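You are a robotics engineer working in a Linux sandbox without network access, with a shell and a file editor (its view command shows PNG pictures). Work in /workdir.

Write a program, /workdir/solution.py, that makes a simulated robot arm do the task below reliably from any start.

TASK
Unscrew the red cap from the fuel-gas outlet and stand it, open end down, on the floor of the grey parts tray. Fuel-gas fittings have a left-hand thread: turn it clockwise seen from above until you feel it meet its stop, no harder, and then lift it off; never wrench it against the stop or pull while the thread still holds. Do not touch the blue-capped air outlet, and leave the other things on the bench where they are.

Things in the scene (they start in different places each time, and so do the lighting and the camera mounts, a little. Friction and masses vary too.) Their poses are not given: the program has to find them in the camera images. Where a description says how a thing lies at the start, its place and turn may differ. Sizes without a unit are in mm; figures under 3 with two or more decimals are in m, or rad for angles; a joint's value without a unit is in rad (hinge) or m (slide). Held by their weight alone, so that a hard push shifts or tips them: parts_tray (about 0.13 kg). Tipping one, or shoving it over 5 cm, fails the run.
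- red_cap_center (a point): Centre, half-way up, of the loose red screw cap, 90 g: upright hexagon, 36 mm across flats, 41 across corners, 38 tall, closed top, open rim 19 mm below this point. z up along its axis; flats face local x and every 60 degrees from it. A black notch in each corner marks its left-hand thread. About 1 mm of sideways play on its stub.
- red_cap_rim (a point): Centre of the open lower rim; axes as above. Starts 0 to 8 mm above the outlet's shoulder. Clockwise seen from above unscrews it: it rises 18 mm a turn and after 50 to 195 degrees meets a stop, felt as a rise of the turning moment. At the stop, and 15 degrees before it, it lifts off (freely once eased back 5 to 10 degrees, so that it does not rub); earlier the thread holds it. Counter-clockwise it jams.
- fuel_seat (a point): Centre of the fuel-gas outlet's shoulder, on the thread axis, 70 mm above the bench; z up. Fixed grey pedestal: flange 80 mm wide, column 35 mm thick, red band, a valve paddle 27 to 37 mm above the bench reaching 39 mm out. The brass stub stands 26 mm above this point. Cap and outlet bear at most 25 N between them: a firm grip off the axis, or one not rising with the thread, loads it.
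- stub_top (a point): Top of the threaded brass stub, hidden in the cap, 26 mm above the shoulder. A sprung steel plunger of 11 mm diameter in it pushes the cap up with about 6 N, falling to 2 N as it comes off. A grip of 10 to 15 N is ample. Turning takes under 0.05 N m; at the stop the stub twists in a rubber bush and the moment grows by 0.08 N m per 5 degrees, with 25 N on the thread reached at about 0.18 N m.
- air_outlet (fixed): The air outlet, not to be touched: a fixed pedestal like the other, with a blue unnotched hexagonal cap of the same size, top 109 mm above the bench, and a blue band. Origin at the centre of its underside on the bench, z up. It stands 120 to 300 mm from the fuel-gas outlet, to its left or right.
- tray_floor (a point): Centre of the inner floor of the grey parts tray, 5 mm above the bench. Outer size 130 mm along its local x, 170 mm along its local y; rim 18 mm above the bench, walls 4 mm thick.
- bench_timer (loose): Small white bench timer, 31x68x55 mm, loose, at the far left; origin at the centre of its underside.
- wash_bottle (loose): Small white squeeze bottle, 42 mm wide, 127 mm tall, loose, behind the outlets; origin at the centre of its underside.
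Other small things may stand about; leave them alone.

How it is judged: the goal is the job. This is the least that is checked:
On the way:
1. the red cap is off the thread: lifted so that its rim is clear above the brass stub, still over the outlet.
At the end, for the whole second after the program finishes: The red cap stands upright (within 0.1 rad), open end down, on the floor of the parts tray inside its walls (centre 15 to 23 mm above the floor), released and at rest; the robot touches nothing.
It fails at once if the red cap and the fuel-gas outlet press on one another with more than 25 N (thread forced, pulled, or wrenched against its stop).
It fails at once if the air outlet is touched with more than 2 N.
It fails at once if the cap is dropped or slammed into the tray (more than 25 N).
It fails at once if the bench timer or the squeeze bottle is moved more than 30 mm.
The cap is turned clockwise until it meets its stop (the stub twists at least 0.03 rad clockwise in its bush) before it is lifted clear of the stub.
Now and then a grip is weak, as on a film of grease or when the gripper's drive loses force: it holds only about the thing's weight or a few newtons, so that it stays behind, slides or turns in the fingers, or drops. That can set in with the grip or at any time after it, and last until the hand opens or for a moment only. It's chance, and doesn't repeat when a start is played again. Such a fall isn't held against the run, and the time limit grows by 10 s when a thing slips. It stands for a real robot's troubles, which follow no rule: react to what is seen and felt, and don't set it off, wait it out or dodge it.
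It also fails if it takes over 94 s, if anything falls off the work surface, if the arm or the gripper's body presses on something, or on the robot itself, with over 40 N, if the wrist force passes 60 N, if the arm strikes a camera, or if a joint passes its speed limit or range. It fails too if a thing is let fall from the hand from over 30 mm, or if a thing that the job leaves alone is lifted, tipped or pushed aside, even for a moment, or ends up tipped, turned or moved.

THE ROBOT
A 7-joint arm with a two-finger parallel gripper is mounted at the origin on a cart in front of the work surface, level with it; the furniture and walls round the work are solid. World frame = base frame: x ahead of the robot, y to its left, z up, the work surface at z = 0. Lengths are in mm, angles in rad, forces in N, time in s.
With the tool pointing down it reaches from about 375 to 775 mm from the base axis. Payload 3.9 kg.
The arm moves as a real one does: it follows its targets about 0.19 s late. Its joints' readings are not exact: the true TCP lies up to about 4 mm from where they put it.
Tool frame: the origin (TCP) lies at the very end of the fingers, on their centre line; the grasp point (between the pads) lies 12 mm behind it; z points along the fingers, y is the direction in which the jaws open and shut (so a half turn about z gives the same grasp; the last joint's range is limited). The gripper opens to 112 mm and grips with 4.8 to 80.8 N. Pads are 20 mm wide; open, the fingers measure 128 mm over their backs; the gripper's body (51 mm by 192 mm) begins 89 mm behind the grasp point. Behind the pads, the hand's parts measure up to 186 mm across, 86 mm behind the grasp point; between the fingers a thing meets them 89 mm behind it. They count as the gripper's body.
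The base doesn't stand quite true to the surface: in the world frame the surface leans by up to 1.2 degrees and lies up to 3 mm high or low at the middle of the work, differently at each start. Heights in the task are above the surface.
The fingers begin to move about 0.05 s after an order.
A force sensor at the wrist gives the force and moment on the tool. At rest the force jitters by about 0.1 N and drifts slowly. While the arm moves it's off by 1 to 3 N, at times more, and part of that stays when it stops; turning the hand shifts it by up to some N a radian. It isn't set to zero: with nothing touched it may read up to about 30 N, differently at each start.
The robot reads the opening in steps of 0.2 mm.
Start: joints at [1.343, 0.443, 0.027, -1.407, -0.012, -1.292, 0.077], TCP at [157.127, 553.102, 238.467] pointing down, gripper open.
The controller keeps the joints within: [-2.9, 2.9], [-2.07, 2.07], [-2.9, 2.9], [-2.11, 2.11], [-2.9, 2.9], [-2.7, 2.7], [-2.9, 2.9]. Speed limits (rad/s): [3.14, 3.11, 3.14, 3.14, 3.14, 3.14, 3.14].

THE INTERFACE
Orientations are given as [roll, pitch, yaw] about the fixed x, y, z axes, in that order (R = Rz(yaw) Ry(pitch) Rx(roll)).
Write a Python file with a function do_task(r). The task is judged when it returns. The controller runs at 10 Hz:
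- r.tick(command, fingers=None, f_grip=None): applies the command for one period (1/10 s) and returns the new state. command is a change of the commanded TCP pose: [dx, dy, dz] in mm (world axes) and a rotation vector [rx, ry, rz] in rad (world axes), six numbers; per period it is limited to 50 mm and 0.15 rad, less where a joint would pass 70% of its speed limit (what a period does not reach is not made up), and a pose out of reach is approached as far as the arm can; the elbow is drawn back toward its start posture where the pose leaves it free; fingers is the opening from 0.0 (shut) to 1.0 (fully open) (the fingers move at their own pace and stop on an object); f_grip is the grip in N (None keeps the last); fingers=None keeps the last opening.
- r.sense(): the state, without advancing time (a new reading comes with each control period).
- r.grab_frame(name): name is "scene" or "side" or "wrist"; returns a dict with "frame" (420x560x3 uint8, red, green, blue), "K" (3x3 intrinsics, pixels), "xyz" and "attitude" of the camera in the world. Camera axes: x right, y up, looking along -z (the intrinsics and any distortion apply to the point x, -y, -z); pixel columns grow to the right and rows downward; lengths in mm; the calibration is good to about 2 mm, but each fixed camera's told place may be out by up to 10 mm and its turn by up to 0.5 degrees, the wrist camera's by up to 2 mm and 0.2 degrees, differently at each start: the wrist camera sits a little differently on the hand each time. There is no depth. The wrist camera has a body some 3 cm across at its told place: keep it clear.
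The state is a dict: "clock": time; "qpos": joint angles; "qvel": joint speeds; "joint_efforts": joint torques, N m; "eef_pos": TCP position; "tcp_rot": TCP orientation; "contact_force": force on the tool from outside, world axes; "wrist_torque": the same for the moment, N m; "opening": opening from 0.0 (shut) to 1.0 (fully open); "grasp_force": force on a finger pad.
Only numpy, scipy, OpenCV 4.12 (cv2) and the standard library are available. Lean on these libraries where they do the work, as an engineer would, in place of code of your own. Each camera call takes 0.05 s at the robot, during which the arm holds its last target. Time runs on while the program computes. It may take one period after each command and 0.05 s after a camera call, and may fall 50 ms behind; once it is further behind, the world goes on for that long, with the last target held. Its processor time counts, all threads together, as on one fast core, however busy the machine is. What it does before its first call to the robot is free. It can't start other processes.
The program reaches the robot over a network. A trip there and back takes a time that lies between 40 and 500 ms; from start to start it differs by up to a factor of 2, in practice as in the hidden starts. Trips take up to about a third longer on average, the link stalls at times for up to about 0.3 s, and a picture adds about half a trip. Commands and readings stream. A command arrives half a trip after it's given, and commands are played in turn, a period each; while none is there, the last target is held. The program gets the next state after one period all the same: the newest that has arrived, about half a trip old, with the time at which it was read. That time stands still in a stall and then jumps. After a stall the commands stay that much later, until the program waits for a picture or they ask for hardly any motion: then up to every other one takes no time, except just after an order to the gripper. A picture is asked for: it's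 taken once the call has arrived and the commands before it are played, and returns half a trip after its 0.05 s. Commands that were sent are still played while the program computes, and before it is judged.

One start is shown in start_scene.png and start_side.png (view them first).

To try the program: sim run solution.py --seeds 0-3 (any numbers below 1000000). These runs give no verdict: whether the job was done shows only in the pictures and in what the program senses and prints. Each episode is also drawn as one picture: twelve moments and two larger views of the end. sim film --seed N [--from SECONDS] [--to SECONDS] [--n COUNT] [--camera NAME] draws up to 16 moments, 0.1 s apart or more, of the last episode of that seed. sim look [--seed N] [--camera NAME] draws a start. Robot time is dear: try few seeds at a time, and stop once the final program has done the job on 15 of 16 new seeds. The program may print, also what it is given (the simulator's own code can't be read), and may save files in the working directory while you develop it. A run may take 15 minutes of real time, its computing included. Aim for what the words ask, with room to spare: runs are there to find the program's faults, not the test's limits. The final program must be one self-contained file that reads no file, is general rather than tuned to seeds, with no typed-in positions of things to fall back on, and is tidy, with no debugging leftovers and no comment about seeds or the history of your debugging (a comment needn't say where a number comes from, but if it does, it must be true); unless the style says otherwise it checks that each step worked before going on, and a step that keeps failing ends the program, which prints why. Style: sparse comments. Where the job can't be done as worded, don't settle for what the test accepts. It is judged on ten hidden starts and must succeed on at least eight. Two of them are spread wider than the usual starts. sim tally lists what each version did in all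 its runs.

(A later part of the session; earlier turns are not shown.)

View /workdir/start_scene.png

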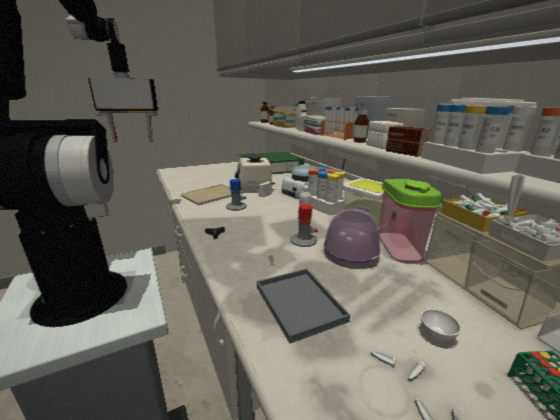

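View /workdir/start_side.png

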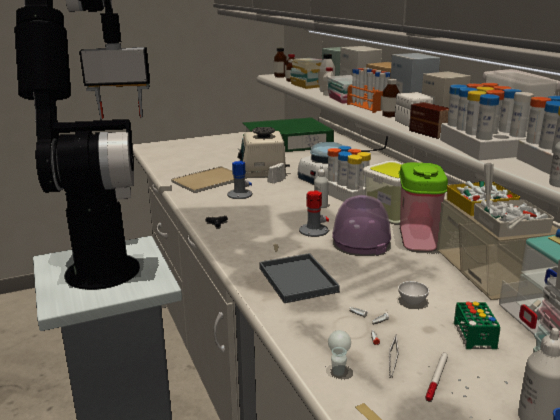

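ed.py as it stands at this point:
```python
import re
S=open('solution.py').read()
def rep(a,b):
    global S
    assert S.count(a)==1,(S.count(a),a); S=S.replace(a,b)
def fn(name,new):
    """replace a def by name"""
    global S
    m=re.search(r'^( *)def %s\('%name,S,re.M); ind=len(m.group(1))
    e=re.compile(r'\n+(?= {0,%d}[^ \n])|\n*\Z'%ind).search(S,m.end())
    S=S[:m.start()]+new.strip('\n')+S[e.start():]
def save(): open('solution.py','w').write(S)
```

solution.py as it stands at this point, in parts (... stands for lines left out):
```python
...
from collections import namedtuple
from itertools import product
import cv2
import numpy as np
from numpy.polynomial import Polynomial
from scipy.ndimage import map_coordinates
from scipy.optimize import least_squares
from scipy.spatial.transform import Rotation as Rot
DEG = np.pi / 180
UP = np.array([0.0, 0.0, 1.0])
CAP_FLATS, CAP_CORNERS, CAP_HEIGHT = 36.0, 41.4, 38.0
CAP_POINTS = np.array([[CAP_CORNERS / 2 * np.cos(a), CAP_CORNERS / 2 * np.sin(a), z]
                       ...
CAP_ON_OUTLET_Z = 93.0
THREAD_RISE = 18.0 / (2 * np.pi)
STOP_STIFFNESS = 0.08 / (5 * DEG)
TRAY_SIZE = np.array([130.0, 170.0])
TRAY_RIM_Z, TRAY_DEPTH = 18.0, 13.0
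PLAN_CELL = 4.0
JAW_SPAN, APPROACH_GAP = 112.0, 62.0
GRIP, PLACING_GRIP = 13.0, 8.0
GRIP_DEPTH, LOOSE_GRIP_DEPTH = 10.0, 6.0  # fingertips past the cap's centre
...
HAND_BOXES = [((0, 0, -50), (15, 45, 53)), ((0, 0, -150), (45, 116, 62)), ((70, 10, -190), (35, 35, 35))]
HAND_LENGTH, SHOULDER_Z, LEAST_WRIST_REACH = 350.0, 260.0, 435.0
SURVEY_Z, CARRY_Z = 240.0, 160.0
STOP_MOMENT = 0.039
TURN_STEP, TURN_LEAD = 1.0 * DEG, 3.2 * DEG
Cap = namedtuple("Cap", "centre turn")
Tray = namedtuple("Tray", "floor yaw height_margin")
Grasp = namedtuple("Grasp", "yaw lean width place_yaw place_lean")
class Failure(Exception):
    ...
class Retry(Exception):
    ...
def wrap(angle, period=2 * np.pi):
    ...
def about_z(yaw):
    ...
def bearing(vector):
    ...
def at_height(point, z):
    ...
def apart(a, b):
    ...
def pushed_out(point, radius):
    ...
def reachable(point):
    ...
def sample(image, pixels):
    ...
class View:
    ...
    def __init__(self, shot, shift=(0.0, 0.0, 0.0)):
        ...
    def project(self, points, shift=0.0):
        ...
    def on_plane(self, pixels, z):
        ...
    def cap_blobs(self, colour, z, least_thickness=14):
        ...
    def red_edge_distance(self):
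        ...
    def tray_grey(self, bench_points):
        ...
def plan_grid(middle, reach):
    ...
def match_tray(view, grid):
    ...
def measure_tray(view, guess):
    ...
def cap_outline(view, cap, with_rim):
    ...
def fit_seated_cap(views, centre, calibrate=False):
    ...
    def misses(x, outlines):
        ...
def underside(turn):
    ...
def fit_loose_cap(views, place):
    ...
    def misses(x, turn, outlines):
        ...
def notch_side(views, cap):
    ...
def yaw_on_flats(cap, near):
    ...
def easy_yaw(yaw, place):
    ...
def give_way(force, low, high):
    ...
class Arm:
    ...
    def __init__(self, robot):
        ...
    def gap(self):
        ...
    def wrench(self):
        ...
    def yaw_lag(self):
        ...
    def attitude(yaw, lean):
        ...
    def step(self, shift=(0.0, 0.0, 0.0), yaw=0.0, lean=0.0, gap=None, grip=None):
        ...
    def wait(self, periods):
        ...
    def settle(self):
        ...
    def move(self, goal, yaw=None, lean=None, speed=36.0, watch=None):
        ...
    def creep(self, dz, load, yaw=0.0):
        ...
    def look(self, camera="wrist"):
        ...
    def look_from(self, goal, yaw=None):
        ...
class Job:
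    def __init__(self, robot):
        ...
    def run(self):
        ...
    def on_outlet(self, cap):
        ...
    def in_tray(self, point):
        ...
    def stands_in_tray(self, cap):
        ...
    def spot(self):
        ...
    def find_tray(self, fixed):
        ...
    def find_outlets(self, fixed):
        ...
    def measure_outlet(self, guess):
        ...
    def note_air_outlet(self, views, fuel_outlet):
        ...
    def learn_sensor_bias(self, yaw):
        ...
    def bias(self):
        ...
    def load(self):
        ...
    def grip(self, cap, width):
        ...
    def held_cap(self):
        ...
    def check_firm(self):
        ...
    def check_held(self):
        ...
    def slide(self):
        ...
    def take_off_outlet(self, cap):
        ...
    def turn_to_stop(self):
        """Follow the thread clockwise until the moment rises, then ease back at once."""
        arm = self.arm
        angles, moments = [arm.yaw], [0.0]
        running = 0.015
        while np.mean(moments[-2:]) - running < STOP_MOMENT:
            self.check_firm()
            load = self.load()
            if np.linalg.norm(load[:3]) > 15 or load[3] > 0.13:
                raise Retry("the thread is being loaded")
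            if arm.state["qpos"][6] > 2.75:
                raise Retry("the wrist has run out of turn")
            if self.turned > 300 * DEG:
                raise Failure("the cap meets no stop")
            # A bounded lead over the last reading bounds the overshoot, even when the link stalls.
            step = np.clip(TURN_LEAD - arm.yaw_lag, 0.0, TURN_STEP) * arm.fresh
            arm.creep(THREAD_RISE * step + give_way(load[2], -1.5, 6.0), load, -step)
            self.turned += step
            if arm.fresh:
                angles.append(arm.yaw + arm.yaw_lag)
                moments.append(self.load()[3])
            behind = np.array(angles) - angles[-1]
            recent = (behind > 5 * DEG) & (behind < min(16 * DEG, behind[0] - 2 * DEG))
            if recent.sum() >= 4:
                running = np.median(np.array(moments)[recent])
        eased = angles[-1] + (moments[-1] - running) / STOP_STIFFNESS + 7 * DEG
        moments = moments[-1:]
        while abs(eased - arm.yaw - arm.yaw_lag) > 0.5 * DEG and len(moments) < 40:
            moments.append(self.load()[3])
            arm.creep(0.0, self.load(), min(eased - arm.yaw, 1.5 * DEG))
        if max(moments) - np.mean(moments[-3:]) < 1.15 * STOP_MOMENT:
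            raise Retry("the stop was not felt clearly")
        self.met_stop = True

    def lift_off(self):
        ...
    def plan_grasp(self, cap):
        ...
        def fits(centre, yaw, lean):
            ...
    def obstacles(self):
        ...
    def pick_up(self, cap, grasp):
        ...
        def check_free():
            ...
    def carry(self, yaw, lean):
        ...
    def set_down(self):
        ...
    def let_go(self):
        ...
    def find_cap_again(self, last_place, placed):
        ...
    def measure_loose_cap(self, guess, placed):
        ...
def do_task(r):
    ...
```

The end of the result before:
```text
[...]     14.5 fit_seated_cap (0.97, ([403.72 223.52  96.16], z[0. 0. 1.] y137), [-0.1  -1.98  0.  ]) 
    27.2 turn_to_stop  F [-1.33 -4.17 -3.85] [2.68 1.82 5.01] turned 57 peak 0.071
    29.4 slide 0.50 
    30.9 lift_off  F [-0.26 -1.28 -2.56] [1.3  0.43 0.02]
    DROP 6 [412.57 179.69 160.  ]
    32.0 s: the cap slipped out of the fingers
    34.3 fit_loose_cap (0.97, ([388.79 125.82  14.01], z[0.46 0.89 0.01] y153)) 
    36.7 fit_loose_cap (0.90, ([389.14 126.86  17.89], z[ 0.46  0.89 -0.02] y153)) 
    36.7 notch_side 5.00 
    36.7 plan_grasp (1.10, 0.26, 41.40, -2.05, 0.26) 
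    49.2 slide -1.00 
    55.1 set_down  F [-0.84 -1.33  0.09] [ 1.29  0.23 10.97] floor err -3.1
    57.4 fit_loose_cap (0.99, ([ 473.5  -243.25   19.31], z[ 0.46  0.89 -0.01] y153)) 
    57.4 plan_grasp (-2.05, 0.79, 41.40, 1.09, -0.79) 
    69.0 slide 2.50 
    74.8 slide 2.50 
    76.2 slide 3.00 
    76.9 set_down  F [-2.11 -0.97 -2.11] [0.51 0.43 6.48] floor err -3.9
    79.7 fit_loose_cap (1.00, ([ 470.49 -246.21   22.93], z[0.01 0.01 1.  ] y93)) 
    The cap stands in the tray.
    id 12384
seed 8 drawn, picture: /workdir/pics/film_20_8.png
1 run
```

```bash
cd /workdir; sim film --seed 8 --from 38 --to 81 --n 16 --camera side | tee o.txt; cp $(grep -o '/workdir.*png' o.txt) m.png; python3 -c "
import pickle,numpy as np
np.set_printoptions(precision=2,suppress=True)
L=pickle.load(open('d/l_12384.pk','rb'));q=np.array([l['qpos'] for l in L]);print(q.min(0),q.max(0))"; sim run devdrop.py --seeds 7;  sim run devdrop.py --seeds 10
```

View /workdir/m.png

```text
picture: /workdir/pics/part_0_8.png
[-1.35  0.11 -0.45 -2.09 -0.16 -1.35 -2.28] [ 1.34  0.83  0.73 -1.41  0.59 -0.56  1.9 ]
seed 7: ran (81.91 s, 0.95 s of it while the program computed)
  peaks (forces smoothed over 0.04 s; joint_speed as a share of its limit): {'wrist_N': 8.52, 'joint_speed': 0.68}
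  printed:
    4.8 measure_tray ([ 383.02 -203.79   -0.95], 0.35, 8.00) 
    7.4 fit_seated_cap (0.92, ([469.88  92.42 100.3 ], z[0. 0. 1.] y108), [0. 0. 0.]) 
    14.2 fit_seated_cap (0.96, ([470.1   91.16  95.85], z[0. 0. 1.] y107), [-0.02 -2.17  0.  ]) 
    17.6 s: the grip on the cap is poor
    19.2 fit_seated_cap (0.91, ([470.44  91.23  95.16], z[0. 0. 1.] y107), [0. 0. 0.]) 
    31.4 turn_to_stop  F [-3.69 -4.82 -4.97] [ 0.86 -0.03  3.08] turned 66 peak 0.061
    33.6 slide -0.50 
    35.0 lift_off  F [-0.2  -1.09 -2.97] [ 1.58 -0.05 -0.1 ]
    DROP 11 [432.13 -82.87 160.  ]
    36.6 s: the cap slipped out of the fingers
    39.1 fit_loose_cap (0.98, ([434.2  -84.48  19.47], z[ 0.07  0.82 -0.57] y175)) 
    41.8 fit_loose_cap (0.61, ([435.11 -85.83  26.06], z[ 0.09  0.86 -0.49] y175)) 
    41.8 notch_side -3.00 
    41.8 plan_grasp (1.46, 0.00, 41.40, 1.08, 0.00) 
    51.6 slide 2.50 
    56.3 set_down  F [-0.62 -1.85 -2.2 ] [0.96 0.19 4.86] floor err 9.6
    58.6 fit_loose_cap (0.99, ([ 382.08 -218.43   13.41], z[0.47 0.88 0.04] y152)) 
    61.3 fit_loose_cap (0.87, ([ 382.66 -217.38   17.77], z[0.46 0.89 0.01] y152)) 
    61.3 notch_side -5.00 
    61.3 plan_grasp (1.09, -0.79, 41.40, -2.06, 0.79) 
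    72.9 slide -1.50 
    77.5 set_down  F [-1.15 -3.18 -1.45] [0.57 1.06 7.54] floor err 0.7
    80.3 fit_loose_cap (1.00, ([ 387.73 -208.06   17.92], z[-0.02 -0.02  1.  ] y93)) 
    The cap stands in the tray.
    id 11477
seed 7 drawn, picture: /workdir/pics/film_21_7.png
1 run
seed 10: ran (83.14 s, 0.82 s of it while the program computed)
  peaks (forces smoothed over 0.04 s; joint_speed as a share of its limit): {'wrist_N': 9.54, 'joint_speed': 0.68}
  printed:
    4.8 measure_tray ([ 371.95 -224.      4.72], 2.97, 8.00) 
    7.8 fit_seated_cap (1.00, ([575.28 156.42  96.01], z[0. 0. 1.] y86), [0. 0. 0.]) 
    14.4 fit_seated_cap (0.97, ([574.49 154.42  93.76], z[0. 0. 1.] y86), [ 0.91 -2.33  0.  ]) 
    32.5 turn_to_stop  F [-0.84 -0.77 -4.19] [3.68 3.61 1.75] turned 110 peak 0.075
    34.8 slide 0.50 
    36.2 lift_off  F [-0.5  -0.46 -2.34] [1.08 0.8  0.16]
    DROP 14 [469.84 -47.39 160.  ]
    38.1 s: the cap slipped out of the fingers
    41.3 fit_loose_cap (0.99, ([403.79  92.71  16.56], z[-0.55  0.83  0.02] y-146)) 
    44.0 fit_loose_cap (0.93, ([404.05  93.4   18.91], z[-0.56  0.83  0.01] y-146)) 
    44.0 notch_side -5.00 
    44.0 plan_grasp (2.16, -0.26, 41.40, 1.03, -0.26) 
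    55.6 slide -3.50 
    59.7 set_down  F [-2.3  -1.44 -1.07] [1.03 0.5  4.4 ] floor err 1.0
    61.9 fit_loose_cap (0.99, ([ 375.04 -227.27   16.38], z[0.51 0.86 0.02] y149)) 
    61.9 plan_grasp (1.03, -0.79, 41.40, -2.11, 0.79) 
    73.4 slide 1.00 
    78.7 set_down  F [-0.97 -1.81 -2.15] [0.81 0.5  6.88] floor err -0.5
    81.5 fit_loose_cap (1.00, ([ 373.93 -232.18   22.61], z[-0.   -0.01  1.  ] y148)) 
    The cap stands in the tray.
    id 12572
seed 10 drawn, picture: /workdir/pics/film_22_10.png
1 run
```

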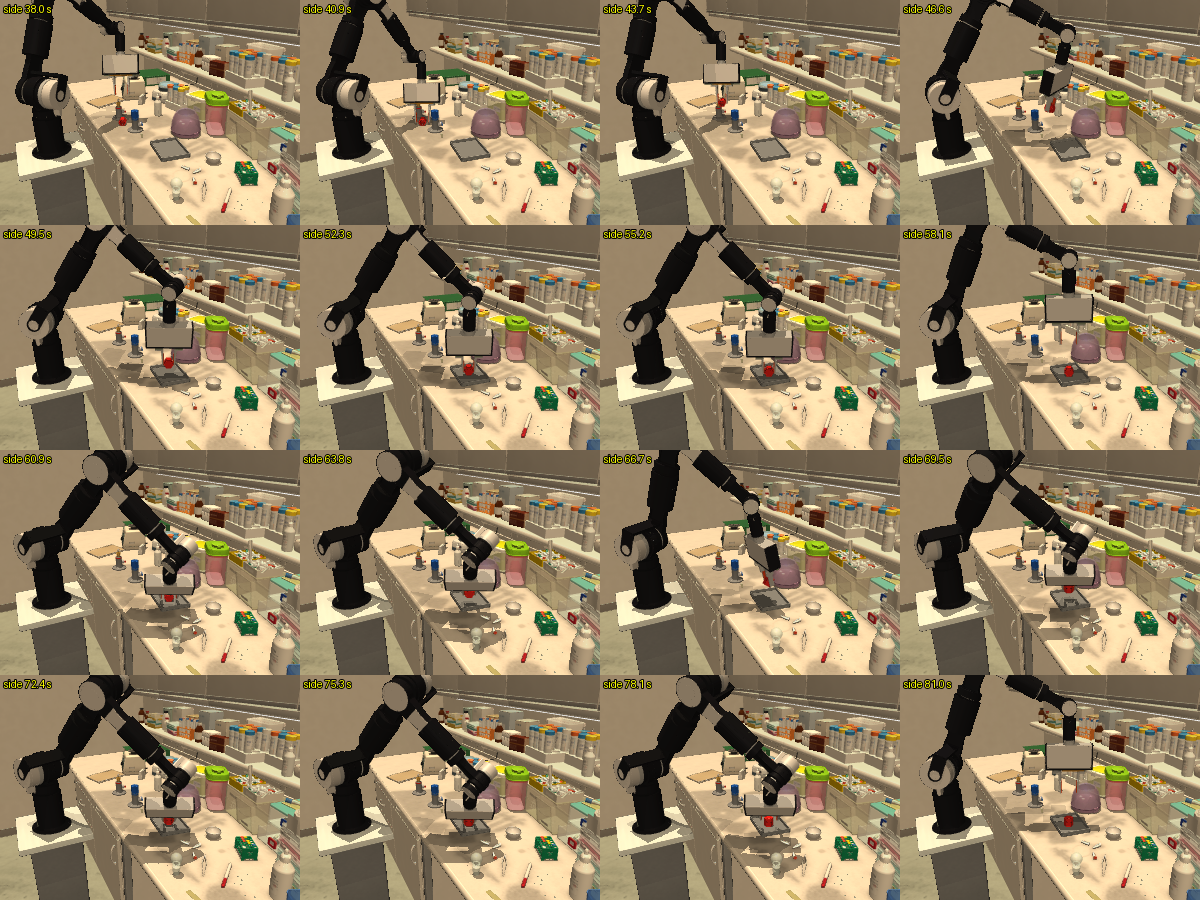

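```bash
cd /workdir; cat > e4.py <<'E'
from ed import *
rep('''        if max(moments) - np.mean(moments[-3:]) < 1.15 * STOP_MOMENT:
            raise Retry("the stop was not felt clearly")
''','''        peak = max(moments) - np.mean(moments[-3:])
        if peak < 1.15 * STOP_MOMENT:
            raise Retry("the stop was not felt clearly")
        print(f"Met the stop after {self.turned / DEG:.0f} degrees, with {peak:.3f} N m.")
''')
save()
E
python3 e4.py; awk 'length>112' solution.py; wc -l solution.py; sed -n '/^class Arm/,/def plan_grasp/p;/def carry/,/def find_cap_again/p' solution.py
```

```text
790 solution.py
class Arm:
    """Keeps the commanded pose: a place, a yaw and a lean about the jaw axis."""

    def __init__(self, robot):
        self.robot = robot
        self.state = robot.sense()
        self.pos = np.array(self.state["eef_pos"], float)
        self.turn = Rot.from_euler("xyz", self.state["tcp_rot"])
        self.yaw, self.lean = self.state["tcp_rot"][2], 0.0
        self.fresh = True
        self.camera_shift = np.zeros(3)

    @property
    def gap(self):
        return self.state["opening"] * JAW_SPAN

    @property
    def wrench(self):
        """Force on the tool, and the moment about the vertical."""
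        return np.r_[self.state["contact_force"], self.state["wrist_torque"][2]]

    @property
    def yaw_lag(self):
        return wrap(self.state["tcp_rot"][2] - self.yaw)

    @staticmethod
    def attitude(yaw, lean):
        return Rot.from_euler("xyz", [np.pi, lean, yaw])

    def step(self, shift=(0.0, 0.0, 0.0), yaw=0.0, lean=0.0, gap=None, grip=None):
        self.pos = self.pos + shift
        self.yaw += yaw
        self.lean += lean
        before, self.turn = self.turn, self.attitude(self.yaw, self.lean)
        clock = self.state["clock"]
        self.state = self.robot.tick(np.r_[shift, (self.turn * before.inv()).as_rotvec()],
                                     fingers=None if gap is None else gap / JAW_SPAN, f_grip=grip)
        self.fresh = self.state["clock"] > clock

    def wait(self, periods):
        """Hold still for so many fresh readings and give their mean wrench."""
        readings = []
        while len(readings) < periods:
            self.step()
            if self.fresh:
                readings.append(self.wrench)
        return np.mean(readings, axis=0)

    def settle(self):
        """Wait for the arm to arrive, ordering again whatever the controller left out."""
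        for _ in range(3):
            for _ in range(15):
                self.wait(1)
                turn = Rot.from_euler("xyz", self.state["tcp_rot"])
                if (np.linalg.norm(self.state["eef_pos"] - self.pos) < 3.0
                        and (turn * self.turn.inv()).magnitude() < 0.7 * DEG):
                    self.wait(1)
                    return
            goal, self.pos, self.turn = self.pos, np.array(self.state["eef_pos"], float), turn
            self.move(goal)
        raise Failure("the arm does not reach its target")

    def move(self, goal, yaw=None, lean=None, speed=36.0, watch=None):
        """Smooth straight move, bent away from the base if need be; speed is the peak per period."""
        start = np.r_[self.pos, self.yaw, self.lean]
        change = np.r_[goal, self.yaw if yaw is None else yaw, self.lean if lean is None else lean] - start
        length = np.linalg.norm(change[:3])
        periods = int(max(np.pi / 2 * max(length / speed, np.linalg.norm(change[3:]) / 0.13),
                          np.sqrt(length) / 1.6)) + 1
        inner = min(450.0, np.hypot(*start[:2]), np.hypot(*goal[:2]))
        for phase in np.linspace(0, np.pi, periods + 1)[1:]:
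            pose = start + change * (1 - np.cos(phase)) / 2
            pose[:3] = pushed_out(pose[:3], inner)
            delta = pose - np.r_[self.pos, self.yaw, self.lean]
            parts = int(np.linalg.norm(delta[:3]) / 48) + 1
            for _ in range(parts):
                self.step(delta[:3] / parts, *delta[3:] / parts)
            if watch:
                watch()

    def creep(self, dz, load, yaw=0.0):
        """One small step that gives way to sideways load; none while the readings are stale."""
        if self.fresh:
            self.step(np.r_[give_way(load[:2], -1.5, 1.5), dz], yaw)
        else:
            self.step()

    def look(self, camera="wrist"):
        shot = self.robot.grab_frame(camera)
        self.state = self.robot.sense()
        return View(shot, self.camera_shift) if camera == "wrist" else View(shot)

    def look_from(self, goal, yaw=None):
        self.move(pushed_out(goal, 350.0), yaw, 0.0)
        self.settle()
        return self.look()


class Job:
    def __init__(self, robot):
        self.arm = Arm(robot)
        self.tray = None
        self.outlet = None
        self.air_outlet = None
        self.bias_curve = None
        self.tare = np.zeros(4)
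        self.in_hand = None
        self.grip_gap = None
        self.turned = 0.0
        self.met_stop = False

    def run(self):
        arm = self.arm
        fixed = [arm.look("scene"), arm.look("side")]
        self.find_tray(fixed)
        cap = self.find_outlets(fixed)
        for _ in range(7):
            placed = None
            try:
                if self.on_outlet(cap):
                    self.take_off_outlet(cap)
                    self.carry(easy_yaw(arm.yaw, self.tray.floor), 0.0)
                else:
                    grasp = self.plan_grasp(cap)
                    self.pick_up(cap, grasp)
                    self.carry(grasp.place_yaw, grasp.place_lean)
                self.set_down()
                placed = self.held_cap()
                trouble = "the cap does not stand in the tray"
            except Retry as retry:
                trouble = str(retry)
                print(f"{arm.state['clock']:.1f} s: {trouble}")
            last_place = arm.pos
            self.let_go()
            cap = self.find_cap_again(last_place, placed)
            if self.stands_in_tray(cap):
                return
        raise Failure(trouble)

    def on_outlet(self, cap):
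        return apart(cap.centre, self.outlet) < 12 and cap.centre[2] > self.outlet[2] - 15

    def in_tray(self, point):
        offset = about_z(-self.tray.yaw).apply(point - self.tray.floor)
        return np.all(np.abs(offset[:2]) < TRAY_SIZE / 2 - 25)

    def stands_in_tray(self, cap):
        return self.in_tray(cap.centre) and cap.turn.apply(UP)[2] > np.cos(0.1)

    def spot(self):
        """The middle of the tray's floor, or a little beyond it if that is too near the base."""
        return pushed_out(self.tray.floor, min(440.0, np.hypot(*self.tray.floor[:2]) + 30))

    def find_tray(self, fixed):
        within_reach = plan_grid(np.array([540.0, 0.0, TRAY_RIM_Z / 2]), (300, 700))
        guesses = [match_tray(v, within_reach) for v in fixed]
        for _, guess, _ in sorted(guesses, key=lambda g: -g[0]):
            if reachable(guess):
                view = self.arm.look_from(at_height(guess, SURVEY_Z), 0.0)
                self.tray = measure_tray(view, guess)
                if self.tray:
                    return
        raise Failure("the parts tray was not found")

    def find_outlets(self, fixed):
        red = [p for v in fixed for p in v.cap_blobs(v.redness, CAP_ON_OUTLET_Z)[:2]]
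        blue = [p for v in fixed for p in v.cap_blobs(v.blueness, CAP_ON_OUTLET_Z)[:1]]
        # The blue cap can hide the red one from the fixed cameras.
        hidden = [p + about_z(bearing(p - fixed[0].pos)).apply([150, 0, 0]) for p in blue[:1]]
        for guess in red + hidden:
            cap = self.measure_outlet(guess)
            if cap:
                self.outlet = cap.centre
                if self.air_outlet is None:
                    self.air_outlet = next((p for p in blue if apart(p, self.outlet) < 400), None)
                return cap
        raise Failure("the red cap was not found")

    def measure_outlet(self, guess):
        """Views half a turn apart give the cap's axis free of the camera's mounting error."""
        arm = self.arm
        views = [arm.look_from(at_height(guess, SURVEY_Z - 20), bearing(guess) - 1.7)]
        near = [p for p in views[0].cap_blobs(views[0].redness, CAP_ON_OUTLET_Z) if apart(p, guess) < 90]
        if not near:
            return None
        match, cap, _ = fit_seated_cap(views, min(near, key=lambda p: apart(p, guess)))
        if match < 0.5 or abs(cap.centre[2] - CAP_ON_OUTLET_Z) > 25:
            return None
        hover = cap.centre + 45 * UP
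        yaw = yaw_on_flats(cap, bearing(hover) + 1.85)
        views.append(arm.look_from(hover, yaw - 215 * DEG))
        self.learn_sensor_bias(yaw)
        views.append(arm.look())
        match, cap, shift = fit_seated_cap(views, cap.centre, calibrate=True)
        if match < 0.6:
            arm.move(at_height(hover, SURVEY_Z))
            return None
        arm.camera_shift = shift
        self.note_air_outlet(views, cap.centre)
        return cap

    def note_air_outlet(self, views, fuel_outlet):
        blue = [p for v in views for p in v.cap_blobs(v.blueness, CAP_ON_OUTLET_Z, 30)]
        self.air_outlet = next((p for p in blue if apart(p, fuel_outlet) < 400), self.air_outlet)

    def learn_sensor_bias(self, yaw):
        """Turn the empty hand to yaw and fit what the force sensor reads on the way."""
        arm = self.arm
        samples = []
        arm.move(arm.pos, yaw, watch=lambda: samples.append(np.r_[arm.yaw + arm.yaw_lag, arm.wrench]))
        arm.settle()
        samples = np.array(samples + [np.r_[yaw, arm.wait(2)]])
        self.bias_curve = [Polynomial.fit(samples[:, 0], samples[:, i + 1], degree)
                           for i, degree in enumerate((3, 3, 2, 5))]

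    def bias(self):
        yaw = self.arm.yaw + self.arm.yaw_lag
        return np.array([curve(np.clip(yaw, *curve.domain)) for curve in self.bias_curve])

    def load(self):
        return self.arm.wrench - self.bias() - self.tare

    def grip(self, cap, width):
        arm = self.arm
        arm.settle()
        self.tare = arm.wait(3) - self.bias()
        for gap in np.linspace(width + 10, width - 4, 6):
            arm.step(gap=gap, grip=GRIP)
        arm.step(gap=0.0)
        arm.wait(4)
        self.grip_gap = arm.gap
        if abs(arm.gap - width) > 2.0 or arm.state["grasp_force"] < 0.75 * GRIP:
            raise Retry("the grip on the cap is poor")
        self.in_hand = Cap(arm.turn.inv().apply(cap.centre - arm.pos), arm.turn.inv() * cap.turn)

    def held_cap(self):
        arm = self.arm
        return Cap(arm.state["eef_pos"] + arm.turn.apply(self.in_hand.centre), arm.turn * self.in_hand.turn)

    def check_firm(self):
        if abs(self.arm.gap - self.grip_gap) > 1.0 or self.arm.state["grasp_force"] < 0.75 * GRIP:
            raise Retry("the grip on the cap gave way")

    def check_held(self):
        if self.arm.gap < CAP_FLATS - 6:
            raise Retry("the cap slipped out of the fingers")

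    def slide(self):
        """How far the cap has slid down in the fingers, seen by the wrist camera; None if unclear."""
        view = self.arm.look()
        cap = self.held_cap()
        outline = cap.centre + cap.turn.apply(cap_outline(view, cap, True))
        drops = np.arange(-10.0, 32.0, 0.5)
        misses = np.abs(sample(view.red_edge_distance(), view.project(outline - drops[:, None, None] * UP)))
        match = np.mean(np.exp(-misses ** 2 / 4), axis=1)
        return drops[match.argmax()] if match.max() > 0.25 else None

    def take_off_outlet(self, cap):
        arm = self.arm
        yaw = yaw_on_flats(cap, arm.yaw if self.met_stop else max(arm.yaw, bearing(cap.centre) - 1.0))
        arm.step(gap=APPROACH_GAP)
        arm.move(at_height(cap.centre, arm.pos[2]), yaw)
        arm.move(cap.centre - GRIP_DEPTH * UP, speed=10)
        self.grip(cap, CAP_FLATS)
        if not self.met_stop:
            self.turn_to_stop()
        self.lift_off()

    def turn_to_stop(self):
        """Follow the thread clockwise until the moment rises, then ease back at once."""
        arm = self.arm
        angles, moments = [arm.yaw], [0.0]
        running = 0.015
        while np.mean(moments[-2:]) - running < STOP_MOMENT:
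            self.check_firm()
            load = self.load()
            if np.linalg.norm(load[:3]) > 15 or load[3] > 0.13:
                raise Retry("the thread is being loaded")
            if arm.state["qpos"][6] > 2.75:
                raise Retry("the wrist has run out of turn")
            if self.turned > 300 * DEG:
                raise Failure("the cap meets no stop")
            # A bounded lead over the last reading bounds the overshoot, even when the link stalls.
            step = np.clip(TURN_LEAD - arm.yaw_lag, 0.0, TURN_STEP) * arm.fresh
            arm.creep(THREAD_RISE * step + give_way(load[2], -1.5, 6.0), load, -step)
            self.turned += step
            if arm.fresh:
                angles.append(arm.yaw + arm.yaw_lag)
                moments.append(self.load()[3])
            behind = np.array(angles) - angles[-1]
            recent = (behind > 5 * DEG) & (behind < min(16 * DEG, behind[0] - 2 * DEG))
            if recent.sum() >= 4:
                running = np.median(np.array(moments)[recent])
        eased = angles[-1] + (moments[-1] - running) / STOP_STIFFNESS + 7 * DEG
        moments = moments[-1:]
        while abs(eased - arm.yaw - arm.yaw_lag) > 0.5 * DEG and len(moments) < 40:
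            moments.append(self.load()[3])
            arm.creep(0.0, self.load(), min(eased - arm.yaw, 1.5 * DEG))
        peak = max(moments) - np.mean(moments[-3:])
        if peak < 1.15 * STOP_MOMENT:
            raise Retry("the stop was not felt clearly")
        print(f"Met the stop after {self.turned / DEG:.0f} degrees, with {peak:.3f} N m.")
        self.met_stop = True

    def lift_off(self):
        arm = self.arm
        seated = arm.pos[2]
        while arm.pos[2] < seated + 12:
            self.check_firm()
            load = self.load()
            if load[2] < -9:
                arm.move(at_height(arm.pos, max(seated, arm.state["eef_pos"][2] - 2)))
                self.met_stop = False
                raise Retry("the thread still holds the cap")
            arm.creep(0.4 if arm.pos[2] < seated + 5 or load[2] < -4 else 1.0, load)
        arm.settle()
        slide = self.slide()
        if slide is None or slide > 4:
            arm.move(arm.pos - max(0.0, 10 - (slide or 10)) * UP, speed=2)
            raise Retry("the cap stayed behind on the stub")
        arm.move(at_height(arm.pos, CARRY_Z), speed=10, watch=self.check_held)
        arm.wait(2)
        self.check_held()

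    def plan_grasp(self, cap):
    def carry(self, yaw, lean):
        """Carry the cap to the tray, round the air outlet rather than over it."""
        arm = self.arm
        goal = at_height(self.spot(), max(arm.pos[2], 100.0))
        if self.air_outlet is not None:
            air = at_height(self.air_outlet, CARRY_Z)
            route = about_z(bearing(goal - arm.pos))
            along, aside, _ = route.inv().apply(air - arm.pos)
            if 0 < along < apart(goal, arm.pos) and abs(aside) < 75:
                detour = route.apply([0, np.copysign(90, aside), 0])
                via = air - detour if np.hypot(*(air - detour)[:2]) > 400 else air + detour
                arm.move(via, (arm.yaw + yaw) / 2, speed=25, watch=self.check_held)
        arm.move(goal, yaw, lean, speed=25, watch=self.check_held)

    def set_down(self):
        """Lower the cap until the floor is felt, or is seen to push it up between the fingers."""
        arm = self.arm
        standing = self.spot() + underside(self.held_cap().turn) * UP - arm.turn.apply(self.in_hand.centre)
        arm.move(standing + 40 * UP, speed=20, watch=self.check_held)
        arm.settle()
        self.check_held()
        slide = self.slide()
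        if slide is not None:
            arm.move(standing + min(40.0, self.tray.height_margin + 1.3 * max(slide, 0.0)) * UP, speed=8)
        arm.step(grip=PLACING_GRIP)
        arm.settle()
        forces = [arm.wait(2)[2]] * 12
        next_look = standing[2] - 4
        while arm.wrench[2] - np.median(forces[-12:-3]) < 2.5:
            self.check_held()
            if arm.pos[2] < standing[2] - 25:
                raise Retry("the tray's floor was not felt")
            if slide is not None and arm.pos[2] < next_look + slide:
                next_look -= 3
                arm.wait(2)
                now = self.slide()
                if now is not None and now <= slide - 2:
                    break
            forces.append(arm.wrench[2])
            arm.creep(-0.3, np.zeros(2))
        arm.step(0.8 * UP)

    def let_go(self):
        arm = self.arm
        arm.step(gap=APPROACH_GAP)
        for _ in range(15):
            arm.wait(1)
            if arm.gap > APPROACH_GAP - 3:
                break
        else:
            raise Failure("the gripper does not open")
        back = -arm.turn.apply(UP)
        clear = 60.0 if self.in_tray(arm.pos) else max(CARRY_Z - arm.pos[2], 0.0)
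        arm.move(arm.pos + back * clear / back[2], speed=15)

    def find_cap_again(self, last_place, placed):
```

```bash
cd /workdir; cat > e5.py <<'E'
from ed import *
rep("hover = cap.centre + 45 * UP","hover = at_height(cap.centre, max(cap.centre[2], CAP_ON_OUTLET_Z) + 45)")
rep("            arm.move(arm.pos - max(0.0, 10 - (slide or 10)) * UP, speed=2)\n","""            if slide is not None and slide < 10:
                arm.move(arm.pos - (10 - slide) * UP, speed=2)
""")
rep("Views half a turn apart","Views from opposite sides")
save()
E
python3 e5.py; sim run solution.py --seeds 100-107
```

```text
seed 100: ran (49.59 s, 0.53 s of it while the program computed)
  peaks (forces smoothed over 0.04 s; joint_speed as a share of its limit): {'wrist_N': 7.75, 'joint_speed': 0.58}
  printed:
    Met the stop after 117 degrees, with 0.059 N m.
    The cap stands in the tray.
seed 101: ran (42.86 s, 0.54 s of it while the program computed)
  peaks (forces smoothed over 0.04 s; joint_speed as a share of its limit): {'wrist_N': 5.86, 'joint_speed': 0.47}
  printed:
    Met the stop after 95 degrees, with 0.075 N m.
    The cap stands in the tray.
seed 102: ran (54.9 s, 0.53 s of it while the program computed)
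  peaks (forces smoothed over 0.04 s; joint_speed as a share of its limit): {'wrist_N': 5.62, 'joint_speed': 0.49}
  printed:
    Met the stop after 137 degrees, with 0.054 N m.
    The cap stands in the tray.
seed 103: ran (49.6 s, 0.53 s of it while the program computed)
  peaks (forces smoothed over 0.04 s; joint_speed as a share of its limit): {'wrist_N': 8.72, 'joint_speed': 0.46}
  printed:
    Met the stop after 91 degrees, with 0.078 N m.
    The cap stands in the tray.
seed 104: ran (53.7 s, 0.51 s of it while the program computed)
  peaks (forces smoothed over 0.04 s; joint_speed as a share of its limit): {'wrist_N': 7.39, 'joint_speed': 0.49}
  printed:
    Met the stop after 134 degrees, with 0.056 N m.
    The cap stands in the tray.
seed 105: ran (43.6 s, 0.51 s of it while the program computed)
  peaks (forces smoothed over 0.04 s; joint_speed as a share of its limit): {'wrist_N': 9.49, 'joint_speed': 0.47}
  printed:
    Met the stop after 59 degrees, with 0.074 N m.
    The cap stands in the tray.
seed 106: ran (53.23 s, 0.5 s of it while the program computed)
  peaks (forces smoothed over 0.04 s; joint_speed as a share of its limit): {'wrist_N': 4.54, 'joint_speed': 0.48}
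  printed:
    Met the stop after 165 degrees, with 0.084 N m.
    The cap stands in the tray.
seed 107: ran (64.43 s, 0.48 s of it while the program computed)
  peaks (forces smoothed over 0.04 s; joint_speed as a share of its limit): {'wrist_N': 9.45, 'joint_speed': 0.63}
  printed:
    Met the stop after 219 degrees, with 0.075 N m.
    The cap stands in the tray.
seed 100 drawn, picture: /workdir/pics/film_30_100.png
seed 101 drawn, picture: /workdir/pics/film_30_101.png
seed 102 drawn, picture: /workdir/pics/film_30_102.png
seed 103 drawn, picture: /workdir/pics/film_30_103.png
seed 104 drawn, picture: /workdir/pics/film_30_104.png
seed 105 drawn, picture: /workdir/pics/film_30_105.png
seed 106 drawn, picture: /workdir/pics/film_30_106.png
seed 107 drawn, picture: /workdir/pics/film_30_107.png
8 run
```

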